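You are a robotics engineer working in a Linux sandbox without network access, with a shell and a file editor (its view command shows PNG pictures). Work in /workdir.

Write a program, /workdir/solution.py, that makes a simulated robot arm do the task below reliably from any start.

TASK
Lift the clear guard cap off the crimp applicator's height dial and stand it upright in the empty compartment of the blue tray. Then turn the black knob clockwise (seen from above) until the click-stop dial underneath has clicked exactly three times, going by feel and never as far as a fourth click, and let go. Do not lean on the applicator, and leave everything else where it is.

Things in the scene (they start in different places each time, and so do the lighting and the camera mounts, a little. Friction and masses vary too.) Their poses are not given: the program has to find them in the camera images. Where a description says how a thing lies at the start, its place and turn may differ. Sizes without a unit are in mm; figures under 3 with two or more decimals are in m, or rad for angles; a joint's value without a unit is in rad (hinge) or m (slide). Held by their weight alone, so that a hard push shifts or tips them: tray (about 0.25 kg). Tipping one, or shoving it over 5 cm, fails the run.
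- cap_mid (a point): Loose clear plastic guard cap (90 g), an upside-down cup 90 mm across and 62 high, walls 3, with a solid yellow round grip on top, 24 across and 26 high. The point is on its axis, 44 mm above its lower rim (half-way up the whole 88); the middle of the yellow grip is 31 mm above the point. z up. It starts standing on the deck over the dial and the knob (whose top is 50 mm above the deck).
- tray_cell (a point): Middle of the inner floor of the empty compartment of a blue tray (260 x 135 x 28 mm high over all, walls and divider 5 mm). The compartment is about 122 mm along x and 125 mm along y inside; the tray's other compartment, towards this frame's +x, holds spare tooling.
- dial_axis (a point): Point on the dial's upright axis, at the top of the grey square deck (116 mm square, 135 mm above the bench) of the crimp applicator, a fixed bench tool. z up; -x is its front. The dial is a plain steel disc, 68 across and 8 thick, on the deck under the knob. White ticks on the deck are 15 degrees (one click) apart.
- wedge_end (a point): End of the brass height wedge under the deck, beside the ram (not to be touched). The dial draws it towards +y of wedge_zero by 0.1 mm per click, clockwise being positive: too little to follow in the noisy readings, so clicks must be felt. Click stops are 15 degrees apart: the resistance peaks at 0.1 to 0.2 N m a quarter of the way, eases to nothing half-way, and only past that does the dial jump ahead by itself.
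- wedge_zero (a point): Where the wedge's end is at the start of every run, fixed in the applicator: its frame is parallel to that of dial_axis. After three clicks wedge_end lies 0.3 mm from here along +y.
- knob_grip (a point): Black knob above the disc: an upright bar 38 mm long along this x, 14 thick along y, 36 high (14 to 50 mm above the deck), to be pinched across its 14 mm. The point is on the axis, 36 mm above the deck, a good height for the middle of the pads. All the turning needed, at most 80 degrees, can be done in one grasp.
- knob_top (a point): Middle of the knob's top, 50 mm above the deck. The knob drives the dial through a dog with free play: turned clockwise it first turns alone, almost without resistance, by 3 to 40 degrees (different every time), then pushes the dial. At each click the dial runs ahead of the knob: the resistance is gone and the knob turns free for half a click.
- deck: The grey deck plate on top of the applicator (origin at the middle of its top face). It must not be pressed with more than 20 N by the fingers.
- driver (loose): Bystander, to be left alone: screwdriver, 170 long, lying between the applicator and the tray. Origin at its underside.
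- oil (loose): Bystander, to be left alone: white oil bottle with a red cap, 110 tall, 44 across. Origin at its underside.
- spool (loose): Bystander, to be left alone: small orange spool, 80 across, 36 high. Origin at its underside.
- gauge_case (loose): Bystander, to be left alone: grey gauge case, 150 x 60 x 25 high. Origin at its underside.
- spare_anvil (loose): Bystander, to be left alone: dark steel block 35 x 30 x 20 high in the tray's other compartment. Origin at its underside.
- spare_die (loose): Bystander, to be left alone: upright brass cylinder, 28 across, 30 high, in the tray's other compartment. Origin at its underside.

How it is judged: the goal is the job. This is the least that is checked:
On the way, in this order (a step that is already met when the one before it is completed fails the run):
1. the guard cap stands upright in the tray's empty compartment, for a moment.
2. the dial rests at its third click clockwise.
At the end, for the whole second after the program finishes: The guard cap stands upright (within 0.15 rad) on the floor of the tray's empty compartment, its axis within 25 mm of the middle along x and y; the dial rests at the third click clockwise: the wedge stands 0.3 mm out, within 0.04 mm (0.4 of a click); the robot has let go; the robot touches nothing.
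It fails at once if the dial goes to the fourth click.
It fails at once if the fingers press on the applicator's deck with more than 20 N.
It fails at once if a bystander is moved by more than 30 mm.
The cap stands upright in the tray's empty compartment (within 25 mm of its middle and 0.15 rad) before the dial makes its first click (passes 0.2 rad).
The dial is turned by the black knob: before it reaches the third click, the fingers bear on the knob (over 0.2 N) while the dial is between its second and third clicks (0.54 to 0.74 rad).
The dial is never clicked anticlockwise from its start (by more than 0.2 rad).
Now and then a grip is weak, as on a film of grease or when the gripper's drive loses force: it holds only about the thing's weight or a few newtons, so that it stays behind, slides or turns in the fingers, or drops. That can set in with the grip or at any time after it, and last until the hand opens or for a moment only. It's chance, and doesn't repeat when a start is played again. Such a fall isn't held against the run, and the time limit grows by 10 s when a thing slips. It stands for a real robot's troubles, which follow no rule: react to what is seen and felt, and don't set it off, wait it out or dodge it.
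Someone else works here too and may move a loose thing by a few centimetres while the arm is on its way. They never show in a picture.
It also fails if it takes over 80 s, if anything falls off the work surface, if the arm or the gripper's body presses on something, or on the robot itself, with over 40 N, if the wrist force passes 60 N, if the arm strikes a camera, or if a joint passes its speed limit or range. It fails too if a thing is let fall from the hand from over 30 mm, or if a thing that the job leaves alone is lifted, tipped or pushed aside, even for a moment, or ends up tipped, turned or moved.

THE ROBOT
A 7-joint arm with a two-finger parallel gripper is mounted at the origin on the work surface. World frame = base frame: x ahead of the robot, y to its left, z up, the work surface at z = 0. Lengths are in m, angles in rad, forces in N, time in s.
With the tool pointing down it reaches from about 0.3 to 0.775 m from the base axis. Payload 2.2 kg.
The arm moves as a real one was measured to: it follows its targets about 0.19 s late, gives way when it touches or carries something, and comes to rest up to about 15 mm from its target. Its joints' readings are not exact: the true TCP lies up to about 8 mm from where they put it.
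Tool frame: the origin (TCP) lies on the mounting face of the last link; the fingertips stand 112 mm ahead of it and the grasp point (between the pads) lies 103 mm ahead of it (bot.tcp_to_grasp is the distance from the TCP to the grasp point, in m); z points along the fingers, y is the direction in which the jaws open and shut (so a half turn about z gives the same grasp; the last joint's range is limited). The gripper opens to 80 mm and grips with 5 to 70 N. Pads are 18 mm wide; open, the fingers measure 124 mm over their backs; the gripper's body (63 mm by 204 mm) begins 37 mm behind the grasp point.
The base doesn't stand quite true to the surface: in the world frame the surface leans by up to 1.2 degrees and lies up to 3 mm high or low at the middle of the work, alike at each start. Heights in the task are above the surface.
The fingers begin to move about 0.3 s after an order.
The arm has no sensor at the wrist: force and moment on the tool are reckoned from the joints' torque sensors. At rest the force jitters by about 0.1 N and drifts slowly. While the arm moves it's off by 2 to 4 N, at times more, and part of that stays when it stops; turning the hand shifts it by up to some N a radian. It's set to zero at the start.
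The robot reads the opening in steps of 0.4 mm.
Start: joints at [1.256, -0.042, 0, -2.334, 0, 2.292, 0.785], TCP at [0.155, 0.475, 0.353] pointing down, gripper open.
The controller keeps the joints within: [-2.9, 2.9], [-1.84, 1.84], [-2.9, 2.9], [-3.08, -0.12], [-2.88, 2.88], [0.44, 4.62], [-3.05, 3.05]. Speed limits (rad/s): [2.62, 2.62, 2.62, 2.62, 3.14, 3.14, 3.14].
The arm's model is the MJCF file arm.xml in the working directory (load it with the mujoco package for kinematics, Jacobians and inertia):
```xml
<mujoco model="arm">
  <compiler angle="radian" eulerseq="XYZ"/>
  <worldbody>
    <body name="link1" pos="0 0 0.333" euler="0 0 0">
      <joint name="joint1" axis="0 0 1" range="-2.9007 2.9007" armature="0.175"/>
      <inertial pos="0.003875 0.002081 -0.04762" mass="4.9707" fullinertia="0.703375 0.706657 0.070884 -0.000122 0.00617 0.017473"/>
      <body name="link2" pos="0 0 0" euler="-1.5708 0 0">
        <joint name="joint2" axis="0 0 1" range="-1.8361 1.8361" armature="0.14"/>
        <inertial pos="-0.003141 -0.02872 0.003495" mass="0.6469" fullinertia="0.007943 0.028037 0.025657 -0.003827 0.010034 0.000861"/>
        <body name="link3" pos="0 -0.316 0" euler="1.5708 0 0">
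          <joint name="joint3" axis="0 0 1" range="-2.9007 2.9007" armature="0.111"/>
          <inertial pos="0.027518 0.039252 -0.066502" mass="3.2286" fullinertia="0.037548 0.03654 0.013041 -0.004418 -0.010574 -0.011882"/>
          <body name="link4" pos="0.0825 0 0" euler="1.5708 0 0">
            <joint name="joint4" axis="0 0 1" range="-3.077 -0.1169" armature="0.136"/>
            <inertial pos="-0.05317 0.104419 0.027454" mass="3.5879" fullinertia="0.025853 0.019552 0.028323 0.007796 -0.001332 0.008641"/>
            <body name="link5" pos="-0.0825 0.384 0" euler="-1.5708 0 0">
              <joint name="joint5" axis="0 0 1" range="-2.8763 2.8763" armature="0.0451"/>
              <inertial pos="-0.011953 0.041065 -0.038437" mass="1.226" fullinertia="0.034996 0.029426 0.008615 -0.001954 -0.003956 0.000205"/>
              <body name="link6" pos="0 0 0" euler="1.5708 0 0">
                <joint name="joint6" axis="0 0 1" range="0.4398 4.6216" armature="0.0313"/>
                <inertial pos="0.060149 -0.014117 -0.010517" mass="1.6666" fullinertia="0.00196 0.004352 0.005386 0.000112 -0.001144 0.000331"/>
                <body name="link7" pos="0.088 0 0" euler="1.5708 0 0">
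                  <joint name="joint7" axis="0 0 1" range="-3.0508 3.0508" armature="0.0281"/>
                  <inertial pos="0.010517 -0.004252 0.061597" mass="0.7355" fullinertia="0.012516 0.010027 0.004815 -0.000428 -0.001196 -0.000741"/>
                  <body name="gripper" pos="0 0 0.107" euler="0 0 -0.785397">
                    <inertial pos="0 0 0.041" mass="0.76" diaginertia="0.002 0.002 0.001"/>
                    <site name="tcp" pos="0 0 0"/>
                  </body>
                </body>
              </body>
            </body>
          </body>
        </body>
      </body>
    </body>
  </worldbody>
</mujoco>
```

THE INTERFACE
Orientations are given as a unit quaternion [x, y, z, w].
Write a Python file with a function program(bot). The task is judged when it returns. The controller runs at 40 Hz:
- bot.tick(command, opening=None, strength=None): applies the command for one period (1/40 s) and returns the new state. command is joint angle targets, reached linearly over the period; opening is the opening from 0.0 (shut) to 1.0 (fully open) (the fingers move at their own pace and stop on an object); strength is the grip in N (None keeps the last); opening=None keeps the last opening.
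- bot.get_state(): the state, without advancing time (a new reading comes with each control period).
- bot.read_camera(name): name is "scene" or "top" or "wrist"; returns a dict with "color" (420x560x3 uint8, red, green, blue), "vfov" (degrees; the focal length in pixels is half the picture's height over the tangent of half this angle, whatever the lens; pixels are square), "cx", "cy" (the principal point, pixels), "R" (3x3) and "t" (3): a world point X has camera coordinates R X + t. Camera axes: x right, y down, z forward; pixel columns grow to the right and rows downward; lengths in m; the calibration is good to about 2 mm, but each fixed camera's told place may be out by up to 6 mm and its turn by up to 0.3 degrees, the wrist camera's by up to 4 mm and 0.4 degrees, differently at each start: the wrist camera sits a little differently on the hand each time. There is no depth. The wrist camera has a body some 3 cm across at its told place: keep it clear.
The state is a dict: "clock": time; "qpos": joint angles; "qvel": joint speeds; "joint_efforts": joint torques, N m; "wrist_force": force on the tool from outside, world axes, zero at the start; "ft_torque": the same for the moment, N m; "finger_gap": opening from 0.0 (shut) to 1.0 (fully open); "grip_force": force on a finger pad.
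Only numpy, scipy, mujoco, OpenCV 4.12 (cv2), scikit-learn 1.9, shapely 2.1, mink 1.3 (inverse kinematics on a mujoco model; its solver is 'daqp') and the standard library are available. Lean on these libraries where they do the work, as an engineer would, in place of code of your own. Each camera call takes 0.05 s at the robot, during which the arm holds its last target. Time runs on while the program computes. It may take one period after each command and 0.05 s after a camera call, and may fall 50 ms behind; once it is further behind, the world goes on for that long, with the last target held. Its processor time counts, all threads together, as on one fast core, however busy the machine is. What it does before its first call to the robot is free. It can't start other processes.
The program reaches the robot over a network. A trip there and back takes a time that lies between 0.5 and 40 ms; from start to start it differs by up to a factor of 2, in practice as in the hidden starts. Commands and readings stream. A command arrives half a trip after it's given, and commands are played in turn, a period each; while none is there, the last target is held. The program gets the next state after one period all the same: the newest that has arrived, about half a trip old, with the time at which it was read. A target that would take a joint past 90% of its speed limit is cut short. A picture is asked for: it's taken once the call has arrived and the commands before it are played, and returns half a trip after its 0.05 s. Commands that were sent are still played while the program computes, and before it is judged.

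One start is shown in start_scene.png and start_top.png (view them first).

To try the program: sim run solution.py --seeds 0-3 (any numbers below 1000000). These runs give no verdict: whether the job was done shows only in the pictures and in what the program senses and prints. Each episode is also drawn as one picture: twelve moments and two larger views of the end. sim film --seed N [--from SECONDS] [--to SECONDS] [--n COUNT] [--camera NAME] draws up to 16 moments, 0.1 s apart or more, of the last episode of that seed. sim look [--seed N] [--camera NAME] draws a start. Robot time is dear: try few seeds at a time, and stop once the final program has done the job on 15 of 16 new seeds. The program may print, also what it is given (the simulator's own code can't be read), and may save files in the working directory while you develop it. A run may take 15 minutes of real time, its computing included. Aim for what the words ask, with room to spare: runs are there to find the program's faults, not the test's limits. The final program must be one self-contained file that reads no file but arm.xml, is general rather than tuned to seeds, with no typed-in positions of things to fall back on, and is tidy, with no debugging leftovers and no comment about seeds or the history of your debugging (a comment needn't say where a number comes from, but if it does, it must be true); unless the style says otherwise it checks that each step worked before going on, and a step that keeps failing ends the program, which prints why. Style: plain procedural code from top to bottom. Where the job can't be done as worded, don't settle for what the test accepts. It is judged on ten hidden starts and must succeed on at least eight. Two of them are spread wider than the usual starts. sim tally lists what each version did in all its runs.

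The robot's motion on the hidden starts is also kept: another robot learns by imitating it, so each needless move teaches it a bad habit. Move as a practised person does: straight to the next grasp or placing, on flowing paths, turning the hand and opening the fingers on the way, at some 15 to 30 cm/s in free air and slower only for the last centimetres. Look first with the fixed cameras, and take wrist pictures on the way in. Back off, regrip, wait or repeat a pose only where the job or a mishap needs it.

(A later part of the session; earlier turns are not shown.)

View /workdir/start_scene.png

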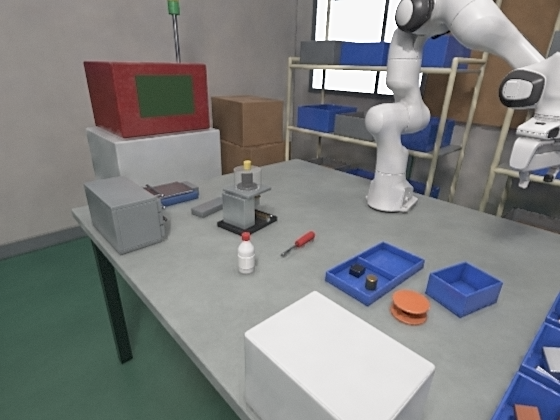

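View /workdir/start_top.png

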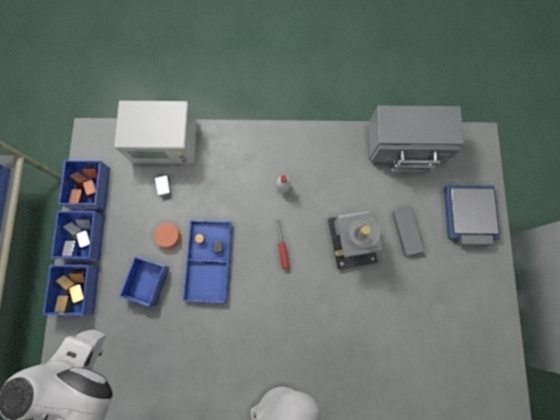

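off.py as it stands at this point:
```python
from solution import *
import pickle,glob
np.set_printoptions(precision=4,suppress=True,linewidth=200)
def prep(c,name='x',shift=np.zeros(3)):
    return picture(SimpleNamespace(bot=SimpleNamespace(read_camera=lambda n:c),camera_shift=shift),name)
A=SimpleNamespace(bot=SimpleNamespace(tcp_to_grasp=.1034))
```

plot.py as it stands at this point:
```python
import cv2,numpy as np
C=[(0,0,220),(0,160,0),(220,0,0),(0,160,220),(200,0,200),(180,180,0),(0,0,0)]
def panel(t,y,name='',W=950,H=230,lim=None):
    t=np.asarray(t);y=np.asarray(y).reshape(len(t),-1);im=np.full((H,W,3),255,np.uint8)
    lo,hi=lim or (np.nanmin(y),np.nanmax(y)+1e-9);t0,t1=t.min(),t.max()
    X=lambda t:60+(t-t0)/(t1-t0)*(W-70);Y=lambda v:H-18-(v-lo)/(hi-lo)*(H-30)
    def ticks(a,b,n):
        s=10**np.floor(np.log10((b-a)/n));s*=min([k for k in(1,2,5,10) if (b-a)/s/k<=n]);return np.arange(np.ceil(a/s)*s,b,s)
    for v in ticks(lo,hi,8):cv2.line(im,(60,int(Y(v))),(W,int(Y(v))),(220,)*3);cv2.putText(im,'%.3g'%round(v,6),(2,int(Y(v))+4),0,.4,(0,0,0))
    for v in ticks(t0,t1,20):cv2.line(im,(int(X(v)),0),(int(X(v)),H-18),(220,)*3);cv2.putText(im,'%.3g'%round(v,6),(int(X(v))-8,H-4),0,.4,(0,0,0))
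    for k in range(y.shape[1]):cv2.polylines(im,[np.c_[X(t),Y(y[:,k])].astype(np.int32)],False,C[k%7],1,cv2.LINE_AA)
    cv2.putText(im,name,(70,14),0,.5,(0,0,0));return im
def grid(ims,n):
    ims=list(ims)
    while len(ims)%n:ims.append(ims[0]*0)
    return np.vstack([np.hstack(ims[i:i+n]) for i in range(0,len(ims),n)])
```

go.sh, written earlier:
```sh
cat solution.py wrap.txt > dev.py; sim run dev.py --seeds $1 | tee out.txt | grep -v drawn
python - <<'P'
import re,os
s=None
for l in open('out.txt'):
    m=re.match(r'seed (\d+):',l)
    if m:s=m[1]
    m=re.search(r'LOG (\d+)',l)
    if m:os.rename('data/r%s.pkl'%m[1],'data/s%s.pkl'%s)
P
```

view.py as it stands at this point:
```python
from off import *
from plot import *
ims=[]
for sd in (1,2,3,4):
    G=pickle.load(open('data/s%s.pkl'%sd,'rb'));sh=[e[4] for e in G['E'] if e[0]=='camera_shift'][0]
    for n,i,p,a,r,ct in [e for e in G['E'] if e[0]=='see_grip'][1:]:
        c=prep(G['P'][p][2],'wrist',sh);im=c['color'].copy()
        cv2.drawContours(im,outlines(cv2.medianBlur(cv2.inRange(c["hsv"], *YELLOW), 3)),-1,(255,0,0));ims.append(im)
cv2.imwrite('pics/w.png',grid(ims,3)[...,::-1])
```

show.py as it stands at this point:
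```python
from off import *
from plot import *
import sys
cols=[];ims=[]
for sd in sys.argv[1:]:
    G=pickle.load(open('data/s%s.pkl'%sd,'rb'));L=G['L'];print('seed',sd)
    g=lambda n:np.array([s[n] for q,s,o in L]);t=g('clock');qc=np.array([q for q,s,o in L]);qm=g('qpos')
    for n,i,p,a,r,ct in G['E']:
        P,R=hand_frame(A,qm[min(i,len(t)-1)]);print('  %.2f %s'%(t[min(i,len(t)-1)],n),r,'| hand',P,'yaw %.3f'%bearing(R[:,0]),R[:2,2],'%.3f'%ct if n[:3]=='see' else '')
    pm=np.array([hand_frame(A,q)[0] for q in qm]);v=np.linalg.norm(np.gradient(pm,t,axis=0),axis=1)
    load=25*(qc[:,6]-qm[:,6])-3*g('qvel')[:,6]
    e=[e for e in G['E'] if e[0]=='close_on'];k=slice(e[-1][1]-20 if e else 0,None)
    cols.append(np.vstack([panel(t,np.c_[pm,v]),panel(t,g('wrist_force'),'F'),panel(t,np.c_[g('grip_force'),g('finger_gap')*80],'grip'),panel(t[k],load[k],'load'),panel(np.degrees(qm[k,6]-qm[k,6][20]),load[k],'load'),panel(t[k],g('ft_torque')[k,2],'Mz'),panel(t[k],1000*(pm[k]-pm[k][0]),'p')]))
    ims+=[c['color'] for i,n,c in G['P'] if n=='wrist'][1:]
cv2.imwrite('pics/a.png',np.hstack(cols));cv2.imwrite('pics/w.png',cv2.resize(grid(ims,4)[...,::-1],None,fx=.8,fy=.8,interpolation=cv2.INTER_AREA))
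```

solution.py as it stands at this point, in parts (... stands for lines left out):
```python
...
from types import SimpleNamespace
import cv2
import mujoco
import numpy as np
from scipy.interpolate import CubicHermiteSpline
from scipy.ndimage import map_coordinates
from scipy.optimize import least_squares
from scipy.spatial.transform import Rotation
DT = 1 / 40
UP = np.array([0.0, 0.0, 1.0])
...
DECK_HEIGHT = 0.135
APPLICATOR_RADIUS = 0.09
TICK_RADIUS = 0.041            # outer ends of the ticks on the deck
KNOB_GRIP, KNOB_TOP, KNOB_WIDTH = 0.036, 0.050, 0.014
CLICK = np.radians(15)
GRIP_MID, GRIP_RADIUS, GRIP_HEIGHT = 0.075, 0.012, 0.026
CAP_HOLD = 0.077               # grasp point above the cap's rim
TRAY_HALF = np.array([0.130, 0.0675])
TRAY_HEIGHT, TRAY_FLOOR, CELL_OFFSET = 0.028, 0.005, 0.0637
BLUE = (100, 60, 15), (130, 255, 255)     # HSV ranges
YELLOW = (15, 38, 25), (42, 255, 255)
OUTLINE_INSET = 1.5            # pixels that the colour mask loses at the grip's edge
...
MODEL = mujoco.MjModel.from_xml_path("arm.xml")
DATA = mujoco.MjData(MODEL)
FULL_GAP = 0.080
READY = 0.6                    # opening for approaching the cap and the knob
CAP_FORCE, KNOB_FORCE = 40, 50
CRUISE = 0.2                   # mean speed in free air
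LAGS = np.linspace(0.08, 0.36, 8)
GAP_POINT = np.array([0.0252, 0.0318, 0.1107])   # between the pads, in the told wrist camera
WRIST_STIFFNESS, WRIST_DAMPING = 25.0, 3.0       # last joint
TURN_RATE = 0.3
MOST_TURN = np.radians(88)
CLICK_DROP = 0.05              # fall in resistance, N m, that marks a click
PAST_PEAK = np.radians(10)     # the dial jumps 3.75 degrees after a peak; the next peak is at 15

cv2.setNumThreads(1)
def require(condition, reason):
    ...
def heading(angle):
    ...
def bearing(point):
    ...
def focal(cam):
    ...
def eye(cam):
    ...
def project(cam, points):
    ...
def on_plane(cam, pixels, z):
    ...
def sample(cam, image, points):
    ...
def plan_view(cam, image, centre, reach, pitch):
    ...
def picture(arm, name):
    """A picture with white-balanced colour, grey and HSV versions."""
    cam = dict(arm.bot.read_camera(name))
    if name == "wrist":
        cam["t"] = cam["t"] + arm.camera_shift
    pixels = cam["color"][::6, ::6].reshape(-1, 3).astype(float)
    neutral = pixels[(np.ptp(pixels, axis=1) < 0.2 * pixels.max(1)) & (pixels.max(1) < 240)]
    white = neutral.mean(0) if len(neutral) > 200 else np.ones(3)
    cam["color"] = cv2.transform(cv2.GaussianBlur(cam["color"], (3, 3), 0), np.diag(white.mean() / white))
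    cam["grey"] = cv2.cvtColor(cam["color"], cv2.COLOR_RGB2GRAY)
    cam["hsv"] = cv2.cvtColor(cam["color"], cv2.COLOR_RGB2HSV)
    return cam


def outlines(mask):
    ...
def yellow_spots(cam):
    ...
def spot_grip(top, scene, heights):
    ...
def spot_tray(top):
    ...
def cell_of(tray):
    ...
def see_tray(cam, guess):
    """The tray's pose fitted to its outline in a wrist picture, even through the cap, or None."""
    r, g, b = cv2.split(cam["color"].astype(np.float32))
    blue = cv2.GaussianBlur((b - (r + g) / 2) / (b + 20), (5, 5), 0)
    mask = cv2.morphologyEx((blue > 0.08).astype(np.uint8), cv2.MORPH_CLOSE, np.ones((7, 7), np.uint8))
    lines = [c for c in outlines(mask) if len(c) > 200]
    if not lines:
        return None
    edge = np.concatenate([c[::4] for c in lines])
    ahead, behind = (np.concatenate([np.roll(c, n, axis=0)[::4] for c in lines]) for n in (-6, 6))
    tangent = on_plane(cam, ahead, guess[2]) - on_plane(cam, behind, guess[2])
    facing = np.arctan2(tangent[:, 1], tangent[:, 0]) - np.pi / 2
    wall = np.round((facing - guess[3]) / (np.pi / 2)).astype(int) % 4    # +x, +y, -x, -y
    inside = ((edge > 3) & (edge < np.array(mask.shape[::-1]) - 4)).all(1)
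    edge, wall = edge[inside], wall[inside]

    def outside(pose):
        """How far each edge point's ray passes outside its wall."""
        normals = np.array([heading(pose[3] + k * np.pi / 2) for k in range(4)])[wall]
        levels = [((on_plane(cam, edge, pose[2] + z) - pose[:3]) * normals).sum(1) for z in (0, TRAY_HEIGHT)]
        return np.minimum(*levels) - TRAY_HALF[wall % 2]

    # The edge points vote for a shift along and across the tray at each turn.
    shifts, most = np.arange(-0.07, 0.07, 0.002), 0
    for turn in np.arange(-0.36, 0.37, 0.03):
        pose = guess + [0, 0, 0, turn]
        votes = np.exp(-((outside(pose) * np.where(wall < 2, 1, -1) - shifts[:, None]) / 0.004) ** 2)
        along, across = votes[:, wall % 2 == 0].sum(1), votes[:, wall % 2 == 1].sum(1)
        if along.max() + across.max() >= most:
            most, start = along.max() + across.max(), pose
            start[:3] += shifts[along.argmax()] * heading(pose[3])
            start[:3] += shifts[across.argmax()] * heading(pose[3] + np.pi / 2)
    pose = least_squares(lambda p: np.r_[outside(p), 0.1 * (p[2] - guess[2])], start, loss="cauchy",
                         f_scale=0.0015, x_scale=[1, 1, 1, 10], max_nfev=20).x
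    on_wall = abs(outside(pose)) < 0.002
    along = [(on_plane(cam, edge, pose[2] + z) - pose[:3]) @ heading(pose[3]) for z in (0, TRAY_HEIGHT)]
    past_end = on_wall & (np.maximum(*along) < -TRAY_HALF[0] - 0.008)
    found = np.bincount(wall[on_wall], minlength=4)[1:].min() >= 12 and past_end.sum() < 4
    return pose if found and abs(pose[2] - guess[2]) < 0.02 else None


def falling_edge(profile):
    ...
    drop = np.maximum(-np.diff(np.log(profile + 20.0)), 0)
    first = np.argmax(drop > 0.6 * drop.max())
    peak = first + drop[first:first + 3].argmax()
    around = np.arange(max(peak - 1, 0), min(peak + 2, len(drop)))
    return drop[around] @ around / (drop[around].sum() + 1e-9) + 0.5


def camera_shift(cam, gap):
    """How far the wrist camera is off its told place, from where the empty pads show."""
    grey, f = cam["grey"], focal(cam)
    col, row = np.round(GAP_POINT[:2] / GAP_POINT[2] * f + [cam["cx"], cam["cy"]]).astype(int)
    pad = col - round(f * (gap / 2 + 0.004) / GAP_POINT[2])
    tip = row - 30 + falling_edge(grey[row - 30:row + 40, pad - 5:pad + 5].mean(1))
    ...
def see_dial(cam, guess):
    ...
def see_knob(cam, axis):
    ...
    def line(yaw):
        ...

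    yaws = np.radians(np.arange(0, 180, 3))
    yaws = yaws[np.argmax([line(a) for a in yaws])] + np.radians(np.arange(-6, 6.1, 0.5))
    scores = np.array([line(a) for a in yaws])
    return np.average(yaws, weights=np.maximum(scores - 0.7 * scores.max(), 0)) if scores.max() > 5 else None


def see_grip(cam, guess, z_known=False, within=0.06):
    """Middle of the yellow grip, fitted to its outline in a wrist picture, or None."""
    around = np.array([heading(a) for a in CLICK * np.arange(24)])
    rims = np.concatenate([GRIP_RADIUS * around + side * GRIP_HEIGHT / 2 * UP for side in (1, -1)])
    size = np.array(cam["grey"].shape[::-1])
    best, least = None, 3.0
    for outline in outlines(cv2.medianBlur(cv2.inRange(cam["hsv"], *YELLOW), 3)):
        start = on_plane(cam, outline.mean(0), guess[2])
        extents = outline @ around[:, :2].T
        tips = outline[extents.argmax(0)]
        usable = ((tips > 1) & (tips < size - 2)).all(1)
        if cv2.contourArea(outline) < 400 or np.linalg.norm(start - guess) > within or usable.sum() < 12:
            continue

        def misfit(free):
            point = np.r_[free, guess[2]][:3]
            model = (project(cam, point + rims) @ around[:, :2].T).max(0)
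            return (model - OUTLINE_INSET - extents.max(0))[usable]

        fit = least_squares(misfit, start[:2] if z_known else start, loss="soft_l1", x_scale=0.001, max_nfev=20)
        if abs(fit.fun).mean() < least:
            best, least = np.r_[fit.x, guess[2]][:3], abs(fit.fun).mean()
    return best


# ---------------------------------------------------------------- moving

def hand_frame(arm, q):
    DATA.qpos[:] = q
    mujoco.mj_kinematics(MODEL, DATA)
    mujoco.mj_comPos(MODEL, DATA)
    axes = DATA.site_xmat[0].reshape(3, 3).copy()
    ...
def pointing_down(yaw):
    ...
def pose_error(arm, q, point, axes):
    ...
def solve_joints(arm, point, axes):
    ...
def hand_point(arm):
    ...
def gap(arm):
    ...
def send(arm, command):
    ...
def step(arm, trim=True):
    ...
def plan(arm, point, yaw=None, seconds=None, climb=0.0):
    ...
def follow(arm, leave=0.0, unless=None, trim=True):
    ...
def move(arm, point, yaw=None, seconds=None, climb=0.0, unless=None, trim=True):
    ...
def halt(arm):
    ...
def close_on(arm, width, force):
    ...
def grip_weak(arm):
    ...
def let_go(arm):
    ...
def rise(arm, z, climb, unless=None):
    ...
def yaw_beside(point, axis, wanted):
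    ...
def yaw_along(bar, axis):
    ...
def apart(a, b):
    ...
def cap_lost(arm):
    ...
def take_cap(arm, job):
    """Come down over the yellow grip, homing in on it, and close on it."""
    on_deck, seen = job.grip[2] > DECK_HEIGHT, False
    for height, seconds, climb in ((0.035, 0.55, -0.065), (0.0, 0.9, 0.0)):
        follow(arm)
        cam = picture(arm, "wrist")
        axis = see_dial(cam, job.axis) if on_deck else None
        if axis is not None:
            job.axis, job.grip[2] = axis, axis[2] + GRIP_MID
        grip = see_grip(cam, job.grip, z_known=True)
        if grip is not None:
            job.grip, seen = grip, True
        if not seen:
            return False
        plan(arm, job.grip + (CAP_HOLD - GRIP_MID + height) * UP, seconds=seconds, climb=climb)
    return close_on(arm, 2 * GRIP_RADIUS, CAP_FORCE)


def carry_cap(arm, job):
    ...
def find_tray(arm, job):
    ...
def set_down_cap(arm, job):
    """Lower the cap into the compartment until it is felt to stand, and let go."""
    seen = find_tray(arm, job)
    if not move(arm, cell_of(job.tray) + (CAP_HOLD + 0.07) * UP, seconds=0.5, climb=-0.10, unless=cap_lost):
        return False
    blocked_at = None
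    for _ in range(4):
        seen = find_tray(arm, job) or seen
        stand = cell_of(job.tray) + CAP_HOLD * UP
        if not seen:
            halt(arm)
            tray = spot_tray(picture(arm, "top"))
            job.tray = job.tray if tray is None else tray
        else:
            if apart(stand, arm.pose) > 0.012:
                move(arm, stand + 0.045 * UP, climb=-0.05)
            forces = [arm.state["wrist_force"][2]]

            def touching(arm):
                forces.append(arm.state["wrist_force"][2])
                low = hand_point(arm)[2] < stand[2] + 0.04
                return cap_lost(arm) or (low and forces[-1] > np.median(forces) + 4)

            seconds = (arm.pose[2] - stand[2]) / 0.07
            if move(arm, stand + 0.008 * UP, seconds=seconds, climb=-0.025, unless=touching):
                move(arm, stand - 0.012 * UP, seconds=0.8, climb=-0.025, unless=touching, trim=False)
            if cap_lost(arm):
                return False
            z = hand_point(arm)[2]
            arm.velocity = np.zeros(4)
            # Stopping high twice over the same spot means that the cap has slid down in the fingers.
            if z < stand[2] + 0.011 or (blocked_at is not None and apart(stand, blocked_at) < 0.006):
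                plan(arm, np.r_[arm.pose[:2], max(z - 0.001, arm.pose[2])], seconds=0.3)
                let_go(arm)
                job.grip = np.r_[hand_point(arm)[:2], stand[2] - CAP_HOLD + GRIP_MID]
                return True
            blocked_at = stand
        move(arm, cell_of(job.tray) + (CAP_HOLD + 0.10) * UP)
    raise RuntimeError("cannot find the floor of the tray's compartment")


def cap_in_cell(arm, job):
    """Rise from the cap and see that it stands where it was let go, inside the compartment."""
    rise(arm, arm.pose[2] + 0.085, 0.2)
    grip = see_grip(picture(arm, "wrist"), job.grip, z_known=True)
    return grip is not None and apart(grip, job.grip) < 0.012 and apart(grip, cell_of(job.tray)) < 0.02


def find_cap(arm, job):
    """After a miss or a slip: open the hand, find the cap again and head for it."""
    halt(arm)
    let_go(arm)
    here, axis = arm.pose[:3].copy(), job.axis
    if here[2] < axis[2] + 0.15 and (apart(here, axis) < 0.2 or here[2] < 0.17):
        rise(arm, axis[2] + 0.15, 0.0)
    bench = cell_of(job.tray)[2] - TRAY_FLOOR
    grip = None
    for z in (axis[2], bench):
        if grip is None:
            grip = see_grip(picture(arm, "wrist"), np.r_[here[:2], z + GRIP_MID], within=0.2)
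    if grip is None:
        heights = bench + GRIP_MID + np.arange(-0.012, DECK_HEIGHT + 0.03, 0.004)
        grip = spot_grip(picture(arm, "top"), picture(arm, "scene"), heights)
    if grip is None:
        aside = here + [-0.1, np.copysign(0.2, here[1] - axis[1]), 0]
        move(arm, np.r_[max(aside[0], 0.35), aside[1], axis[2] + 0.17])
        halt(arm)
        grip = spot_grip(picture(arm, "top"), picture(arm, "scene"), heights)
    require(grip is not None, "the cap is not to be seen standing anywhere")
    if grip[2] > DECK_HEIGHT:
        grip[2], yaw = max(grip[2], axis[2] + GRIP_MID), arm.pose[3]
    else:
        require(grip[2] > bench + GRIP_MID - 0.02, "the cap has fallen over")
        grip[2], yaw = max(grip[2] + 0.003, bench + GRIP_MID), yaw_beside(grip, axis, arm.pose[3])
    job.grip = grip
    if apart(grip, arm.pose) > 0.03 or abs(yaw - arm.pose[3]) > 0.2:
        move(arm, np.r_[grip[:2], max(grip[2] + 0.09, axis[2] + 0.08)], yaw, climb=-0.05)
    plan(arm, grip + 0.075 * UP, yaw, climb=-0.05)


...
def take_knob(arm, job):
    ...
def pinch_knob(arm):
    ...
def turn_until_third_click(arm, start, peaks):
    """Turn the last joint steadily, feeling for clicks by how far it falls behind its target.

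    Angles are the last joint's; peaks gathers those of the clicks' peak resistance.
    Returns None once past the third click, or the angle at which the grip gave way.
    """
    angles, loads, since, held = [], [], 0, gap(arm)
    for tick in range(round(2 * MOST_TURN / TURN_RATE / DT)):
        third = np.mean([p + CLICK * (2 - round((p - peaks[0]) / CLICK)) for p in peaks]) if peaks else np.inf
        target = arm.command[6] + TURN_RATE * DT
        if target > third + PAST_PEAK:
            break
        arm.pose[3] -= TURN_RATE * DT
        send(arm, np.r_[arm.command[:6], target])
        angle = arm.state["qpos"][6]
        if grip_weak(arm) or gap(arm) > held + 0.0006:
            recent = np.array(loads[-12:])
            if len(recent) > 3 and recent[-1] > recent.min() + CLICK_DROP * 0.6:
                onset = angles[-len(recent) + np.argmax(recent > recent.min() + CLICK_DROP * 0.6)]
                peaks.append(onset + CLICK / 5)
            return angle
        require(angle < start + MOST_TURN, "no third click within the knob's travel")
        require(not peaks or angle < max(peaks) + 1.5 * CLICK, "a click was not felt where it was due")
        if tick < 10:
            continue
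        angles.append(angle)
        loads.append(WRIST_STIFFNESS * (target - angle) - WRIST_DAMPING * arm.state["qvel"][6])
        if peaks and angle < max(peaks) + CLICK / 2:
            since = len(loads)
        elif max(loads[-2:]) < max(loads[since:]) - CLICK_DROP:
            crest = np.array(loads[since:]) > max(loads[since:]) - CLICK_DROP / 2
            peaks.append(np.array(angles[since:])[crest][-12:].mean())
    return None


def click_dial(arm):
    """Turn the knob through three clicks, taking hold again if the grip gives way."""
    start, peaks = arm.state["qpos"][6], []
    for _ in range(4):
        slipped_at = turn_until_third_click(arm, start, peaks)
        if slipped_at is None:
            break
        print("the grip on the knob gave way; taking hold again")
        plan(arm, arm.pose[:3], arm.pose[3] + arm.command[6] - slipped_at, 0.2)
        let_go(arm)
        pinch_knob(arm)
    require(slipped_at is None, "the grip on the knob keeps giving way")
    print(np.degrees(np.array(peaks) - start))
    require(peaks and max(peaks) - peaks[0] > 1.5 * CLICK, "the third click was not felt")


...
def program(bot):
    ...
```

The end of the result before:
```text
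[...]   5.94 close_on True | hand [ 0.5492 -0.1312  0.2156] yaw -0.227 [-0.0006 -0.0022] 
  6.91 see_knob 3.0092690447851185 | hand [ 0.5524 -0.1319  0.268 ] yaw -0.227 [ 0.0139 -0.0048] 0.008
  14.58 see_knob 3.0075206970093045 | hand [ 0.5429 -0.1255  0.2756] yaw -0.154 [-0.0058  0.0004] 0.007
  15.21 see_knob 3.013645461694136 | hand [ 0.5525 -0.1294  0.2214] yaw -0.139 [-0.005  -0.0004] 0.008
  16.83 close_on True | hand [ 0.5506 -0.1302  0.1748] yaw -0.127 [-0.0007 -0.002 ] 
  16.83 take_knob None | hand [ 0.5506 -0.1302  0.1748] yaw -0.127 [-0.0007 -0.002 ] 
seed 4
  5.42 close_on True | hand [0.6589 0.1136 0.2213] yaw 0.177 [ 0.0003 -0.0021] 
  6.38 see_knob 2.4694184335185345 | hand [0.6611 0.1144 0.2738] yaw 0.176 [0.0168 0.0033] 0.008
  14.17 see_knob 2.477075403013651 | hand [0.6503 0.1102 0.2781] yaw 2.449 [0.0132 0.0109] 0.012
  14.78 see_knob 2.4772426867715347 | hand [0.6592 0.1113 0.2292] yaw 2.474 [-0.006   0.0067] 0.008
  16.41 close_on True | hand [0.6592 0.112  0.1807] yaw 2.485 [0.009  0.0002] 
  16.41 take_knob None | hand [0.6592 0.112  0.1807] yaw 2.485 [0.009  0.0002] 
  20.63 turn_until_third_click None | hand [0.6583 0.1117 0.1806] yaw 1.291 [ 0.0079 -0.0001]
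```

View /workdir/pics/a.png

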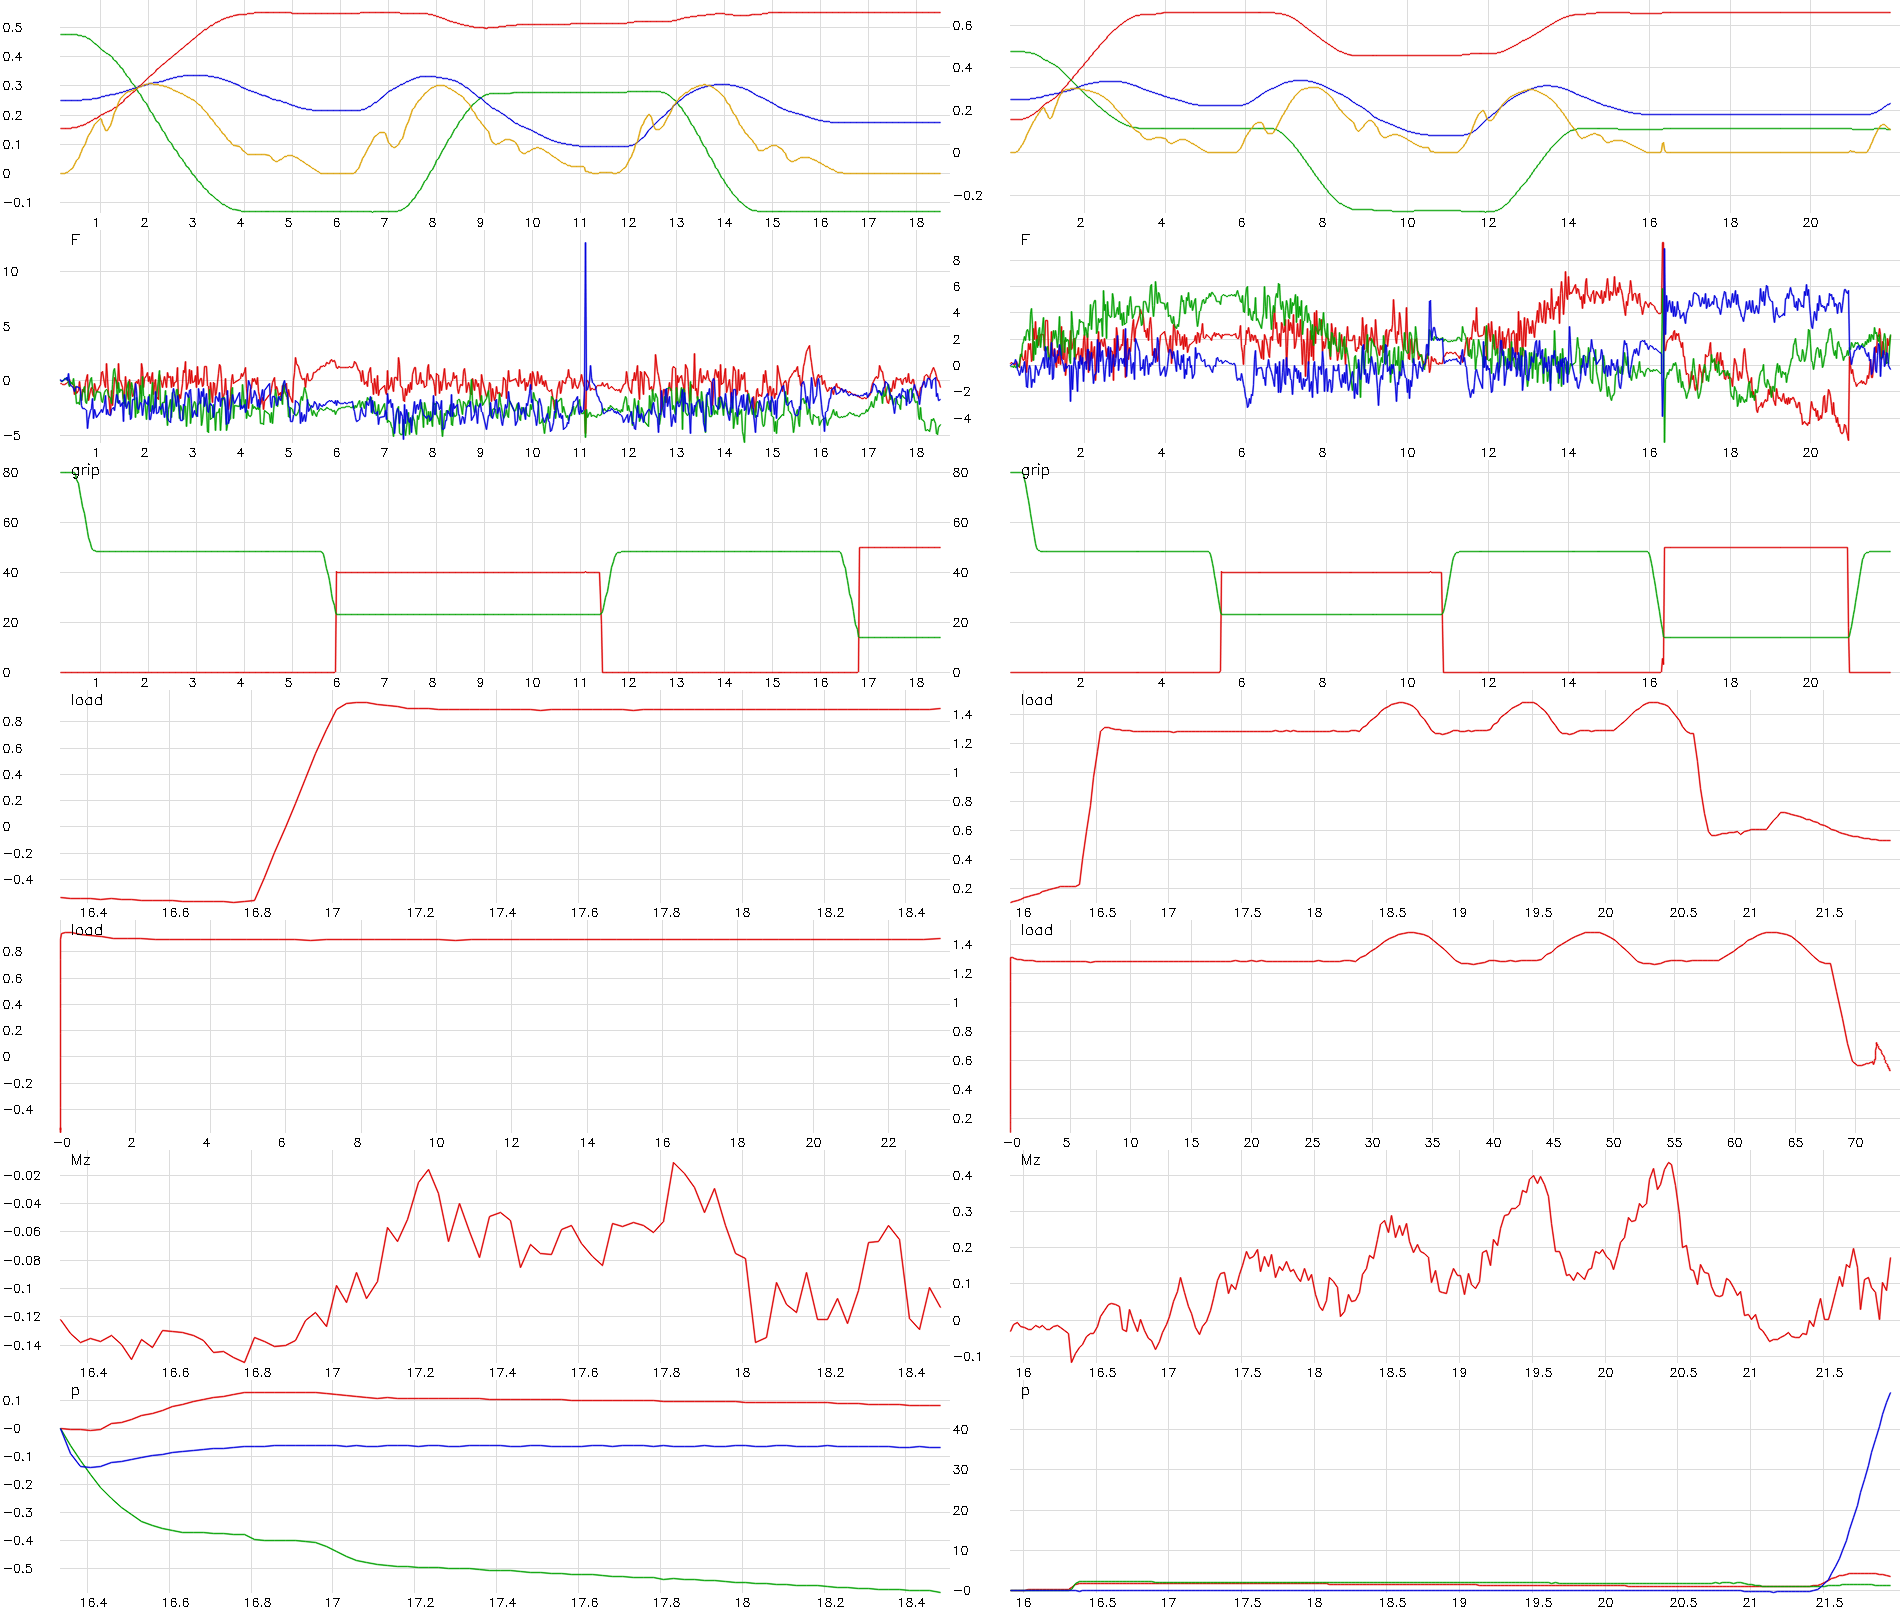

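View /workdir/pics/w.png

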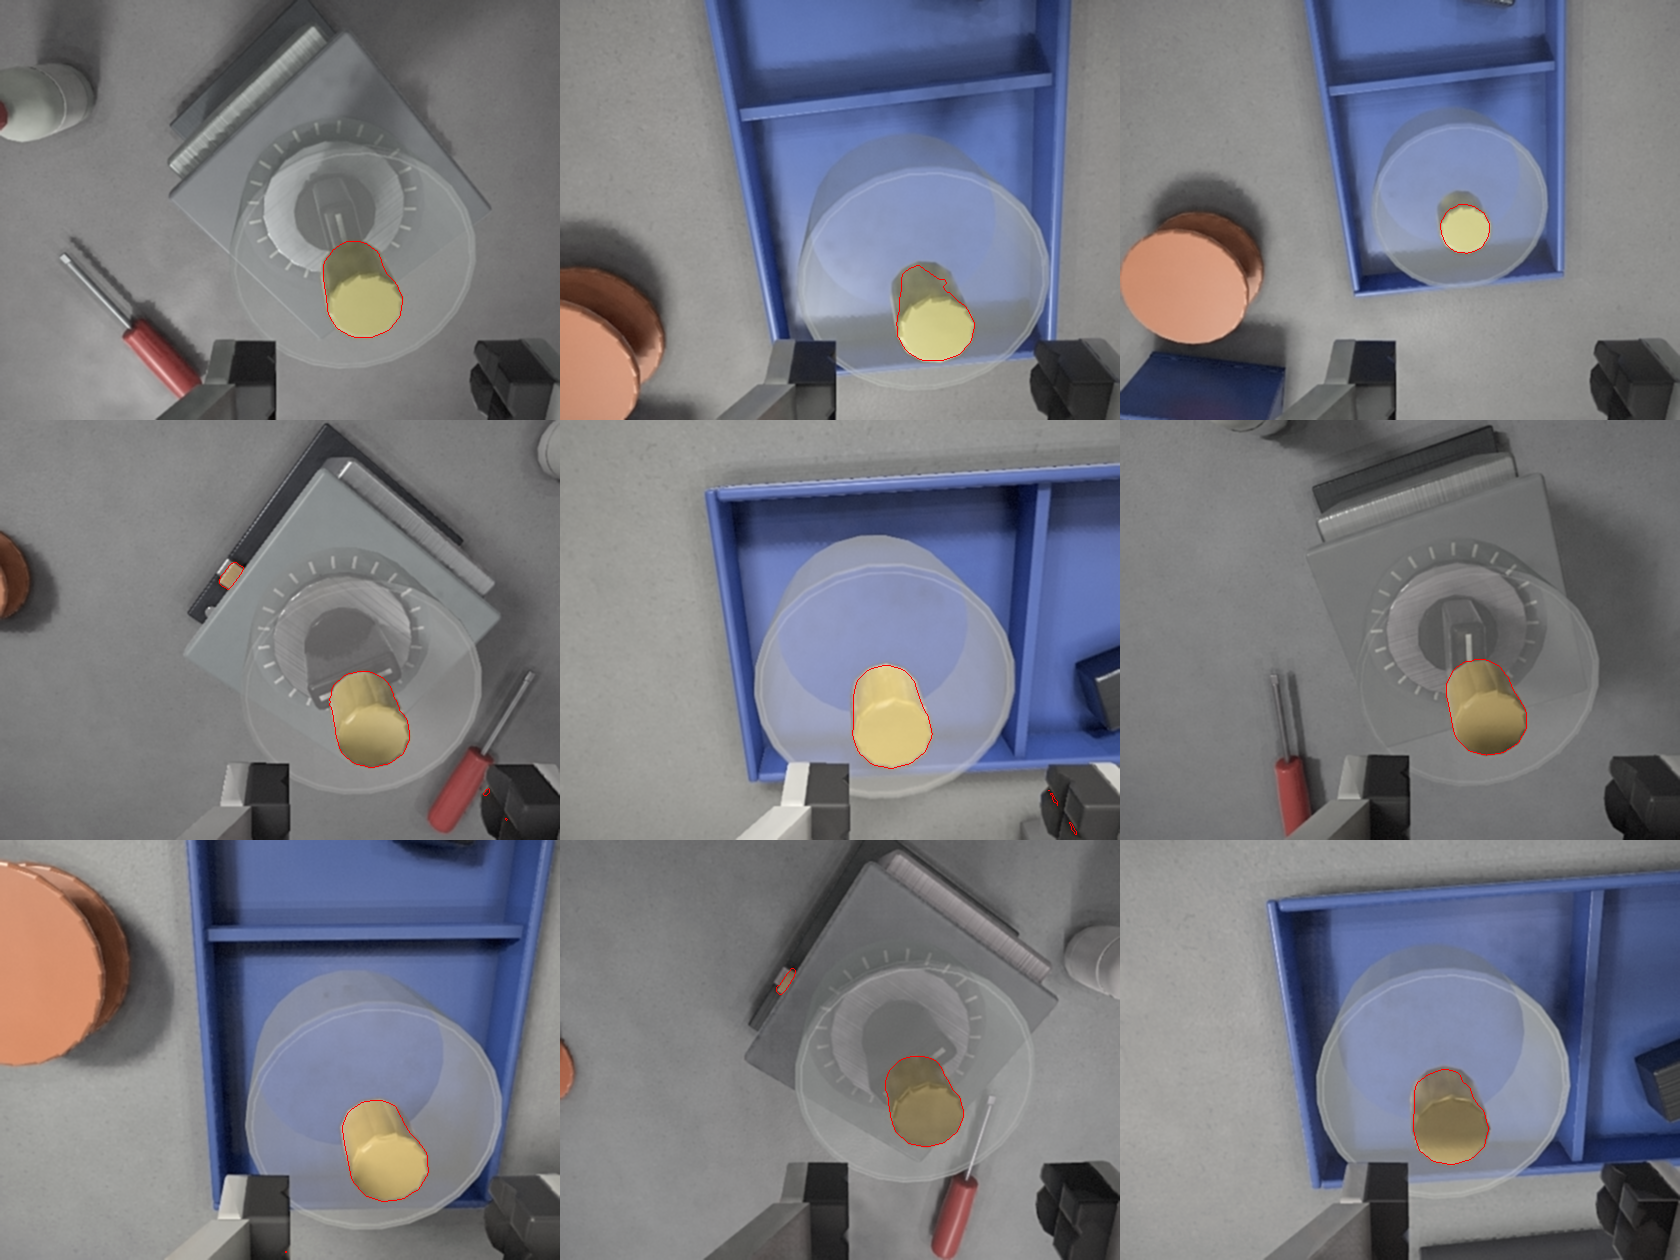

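```bash
cd /workdir; python - <<'E'
s=open('solution.py').read()
a=s.index('def see_grip');b=s.index('# ---------------------------------------------------------------- moving')
s=s[:a]+'''def see_grip(cam, guess, z_known=True, within=0.06):
    """Middle of the yellow grip, fitted to its outline in a wrist picture, or None.

    Reflections can take the colour out of the grip's side, so the outline may lie anywhere
    between that of its top face and that of the whole cylinder.
    """
    around = np.array([heading(a) for a in CLICK * np.arange(24)])
    rims = np.array([GRIP_RADIUS * around + side * GRIP_HEIGHT / 2 * UP for side in (1, -1)])
    size = np.array(cam["grey"].shape[::-1])
    best, least = None, 2.5
    for outline in outlines(cv2.medianBlur(cv2.inRange(cam["hsv"], *YELLOW), 3)):
        if cv2.contourArea(outline) < 400:
            continue
        start = on_plane(cam, outline.mean(0), guess[2])
        extents = outline @ around[:, :2].T
        tips = outline[extents.argmax(0)]
        usable = ((tips > 1) & (tips < size - 2)).all(1)
        seen = extents.max(0) + OUTLINE_INSET
        if np.linalg.norm(start - guess) > within or usable.sum() < 12:
            continue

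        def misfit(free):
            faces = (project(cam, np.r_[free, guess[2]][:3] + rims) @ around[:, :2].T).max(1)
            return (np.clip(seen, faces[0], faces.max(0)) - seen + 0.05 * (faces.max(0) - seen))[usable]

        fit = least_squares(misfit, start[:2] if z_known else start, loss="soft_l1", x_scale=0.001, max_nfev=20)
        if abs(fit.fun).mean() < least:
            best, least = np.r_[fit.x, guess[2]][:3], abs(fit.fun).mean()
    return best


'''+s[b:]
s=s.replace('''    edge, wall = edge[inside], wall[inside]
''','''    hidden = cv2.dilate((blue < -0.12).astype(np.uint8), np.ones((15, 15), np.uint8))[edge[:, 1], edge[:, 0]] > 0
    usable = inside & ~hidden & (abs(edge[:, 1] - cam["fingertip_row"]) > 4)
    edge, wall = edge[usable], wall[usable]
''')
s=s.replace('''        cam["t"] = cam["t"] + arm.camera_shift
''','''        cam["t"] = cam["t"] + arm.camera_shift
        _, down, ahead = GAP_POINT + arm.camera_shift
        cam["fingertip_row"] = cam["cy"] + focal(cam) * down / ahead
''')
open('solution.py','w').write(s)
E
cat > view.py <<'E'
from off import *
from plot import *
ims=[]
for sd in (0,1,2,3,4):
    G=pickle.load(open('data/s%s.pkl'%sd,'rb'));sh=[e[4] for e in G['E'] if e[0]=='camera_shift'][0]
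    tr=[e[4] for e in G['E'] if e[0]=='spot_tray'][0]
    for n,i,p,a,r,ct in G['E']:
        if n=='see_grip':
            c=prep(G['P'][p][2],'wrist',sh);print(sd,a[0],see_grip(c,a[0],True),see_grip(c,a[0],False))
        if n=='see_tray':print('   tray',r,see_tray(prep(G['P'][p][2],'wrist',sh),tr))
    L=G['L'];g=lambda n:np.array([s[n] for q,s,o in L]);qc=np.array([q for q,s,o in L])[:,6];qm=g('qpos')[:,6];v=g('qvel')[:,6]
    k=[e for e in G['E'] if e[0]=='close_on'][-1][1]
    if sd>1:
        k=slice(k+7,k+40);ims.append(panel(np.degrees(qm[k]-qm[k][0]),np.array([25*(qc-qm)[k]-D*(v[k]-.3) for D in (3,3.2,3.4,3.6)]).T))
cv2.imwrite('pics/a.png',grid(ims,1))
E
python view.py
```

View /workdir/pics/a.png

```text
0 [0.5234 0.2033 0.212 ] [0.5205 0.1948 0.212 ] [0.5234 0.1983 0.2214]
0 [0.5206 0.1949 0.213 ] [0.5207 0.1952 0.213 ] [0.5227 0.197  0.2166]
   tray [ 0.551  -0.0846 -0.0032  0.1506] [ 0.5513 -0.082   0.0017  0.148 ]
   tray None [ 0.5521 -0.0809 -0.0003  0.1545]
1 [ 0.6124 -0.176   0.2135] [ 0.6094 -0.1866  0.2135] [ 0.6085 -0.1868  0.2119]
1 [ 0.6088 -0.1867  0.2135] [ 0.6107 -0.1866  0.2135] [ 0.6083 -0.1867  0.2105]
   tray [ 0.6367  0.2174  0.0094 -0.0435] [ 0.6367  0.2174  0.0094 -0.0435]
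   tray [ 0.6362  0.2184  0.0066 -0.0415] [ 0.6362  0.2184  0.0066 -0.0416]
1 [0.5717 0.2203 0.0866] [0.5724 0.2203 0.0866] [0.5709 0.22   0.0847]
1 [0.5725 0.2211 0.2135] None [0.5668 0.2185 0.0779]
2 [0.5766 0.1459 0.2179] [0.5725 0.1353 0.2179] [0.5728 0.1356 0.2186]
2 [0.5724 0.1352 0.2174] [0.5734 0.1362 0.2174] [0.5714 0.1349 0.2145]
   tray [ 0.4874 -0.2833 -0.0037 -0.2586] [ 0.4874 -0.2833 -0.0037 -0.2586]
   tray [ 0.4881 -0.2821 -0.0048 -0.2579] [ 0.4881 -0.2821 -0.0048 -0.2579]
2 [ 0.4246 -0.2652  0.0752] [ 0.4231 -0.2673  0.0752] [ 0.4231 -0.2675  0.0751]
3 [ 0.551  -0.1269  0.2149] [ 0.5487 -0.1309  0.2149] [ 0.5499 -0.1306  0.2174]
3 [ 0.5485 -0.1308  0.2139] [ 0.5501 -0.1309  0.2139] [ 0.5481 -0.1312  0.2113]
   tray [ 0.5752  0.264   0.0086 -0.2005] [ 0.5751  0.2641  0.0086 -0.2004]
   tray [ 0.5754  0.2651  0.007  -0.1971] [ 0.5753  0.2651  0.007  -0.1971]
3 [0.5136 0.278  0.087 ] [0.5131 0.2783 0.087 ] [0.5123 0.2782 0.0861]
4 [0.6533 0.1174 0.2198] [0.6584 0.1136 0.2198] [0.6577 0.113  0.2178]
4 [0.6581 0.1133 0.2192] [0.6596 0.1144 0.2192] [0.6574 0.113  0.2155]
   tray [ 0.5218 -0.2876 -0.0029 -0.1793] [ 0.5219 -0.2875 -0.0029 -0.1793]
   tray [ 0.5231 -0.2866 -0.004  -0.1777] [ 0.5231 -0.2866 -0.0039 -0.1776]
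4 [ 0.4589 -0.2748  0.076 ] [ 0.4571 -0.2763  0.076 ] [ 0.457  -0.2792  0.072 ]
```

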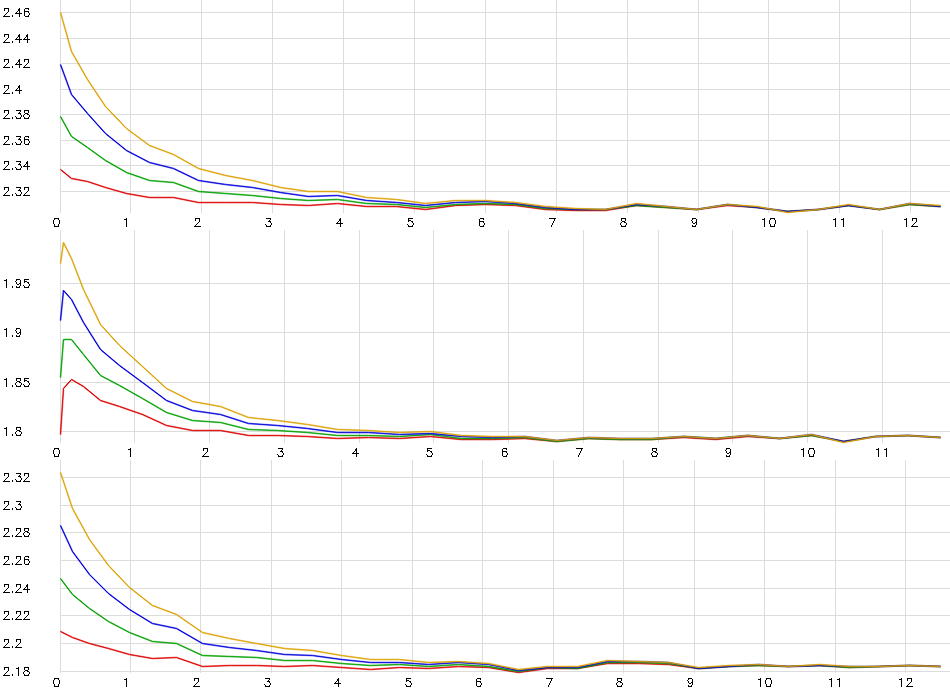

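```bash
cd /workdir; python - <<'E'
s=open('solution.py').read()
s=s.replace("= 25.0, 3.0 ","= 25.0, 2.8 ")
s=s.replace("angles, loads, since, held = [], [], 0, gap(arm)\n    for tick in range","angles, loads, since = [], [], 0\n    held, under_way = gap(arm), arm.state[\"qpos\"][6] + np.radians(1.2)\n    for _ in range")
s=s.replace("        if tick < 10:\n","        if angle < under_way:\n")
s=s.replace('''            forces = [arm.state["wrist_force"][2]]''','''            forces = [arm.state["wrist_force"][2]]''')
s=s.replace("arm.pose[3] + arm.command[6] - slipped_at, 0.2)","arm.pose[3] + arm.command[6] - max(slipped_at - CLICK / 5, start), 0.3)")
s=s.replace('''        grip = see_grip(cam, job.grip, z_known=True)
        if grip is not None:
            job.grip, seen = grip, True
''','''        grip = see_grip(cam, job.grip)
        if grip is not None:
            job.grip, seen = grip, True
        elif axis is not None and not seen:
            job.grip, seen = axis + GRIP_MID * UP, True
''')
s=s.replace('''job.grip, z_known=True)
    return grip''','''job.grip)
    return grip''')
s=s.replace("z + GRIP_MID], within=0.2)","z + GRIP_MID], False, 0.2)")
open('solution.py','w').write(s)
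E
bash go.sh 1,3,5-10
```

```text
seed 1: ran (23.42 s)
  peaks (forces smoothed over 0.04 s; joint_speed as a share of its limit): {'wrist_N': 6.61, 'joint_speed': 0.28}
  printed:
    [20.6723 35.719  50.9651]
    done: the cap is in the tray and the dial has clicked three times
    LOG 2963386013
seed 3: ran (23.87 s)
  peaks (forces smoothed over 0.04 s; joint_speed as a share of its limit): {'wrist_N': 6.63, 'joint_speed': 0.29}
  printed:
    [34.4431 49.2593 64.2765]
    done: the cap is in the tray and the dial has clicked three times
    LOG 2963673037
seed 5: ran (25.53 s)
  peaks (forces smoothed over 0.04 s; joint_speed as a share of its limit): {'wrist_N': 5.0, 'joint_speed': 0.31}
  printed:
    [34.3178 49.154  64.1931]
    done: the cap is in the tray and the dial has clicked three times
    LOG 2966003344
seed 6: ran (23.39 s)
  peaks (forces smoothed over 0.04 s; joint_speed as a share of its limit): {'wrist_N': 7.48, 'joint_speed': 0.37}
  printed:
    [26.7486 41.7836 56.8197]
    done: the cap is in the tray and the dial has clicked three times
    LOG 2964673984
seed 7: ran (21.23 s)
  peaks (forces smoothed over 0.04 s; joint_speed as a share of its limit): {'wrist_N': 4.48, 'joint_speed': 0.35}
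  printed:
    [18.0217 33.0619 48.103 ]
    done: the cap is in the tray and the dial has clicked three times
    LOG 2986763155
seed 8: ran (23.88 s)
  peaks (forces smoothed over 0.04 s; joint_speed as a share of its limit): {'wrist_N': 4.21, 'joint_speed': 0.23}
  printed:
    [38.1332 52.7634 67.8031]
    done: the cap is in the tray and the dial has clicked three times
    LOG 2992682615
seed 9: ran (24.71 s)
  peaks (forces smoothed over 0.04 s; joint_speed as a share of its limit): {'wrist_N': 3.35, 'joint_speed': 0.29}
  printed:
    [34.8015 49.6392 64.6808]
    done: the cap is in the tray and the dial has clicked three times
    LOG 2994323679
seed 10: ran (22.47 s)
  peaks (forces smoothed over 0.04 s; joint_speed as a share of its limit): {'wrist_N': 6.24, 'joint_speed': 0.43}
  printed:
    [32.6932 47.5238 62.7728]
    done: the cap is in the tray and the dial has clicked three times
    LOG 2990377279
8 run
```

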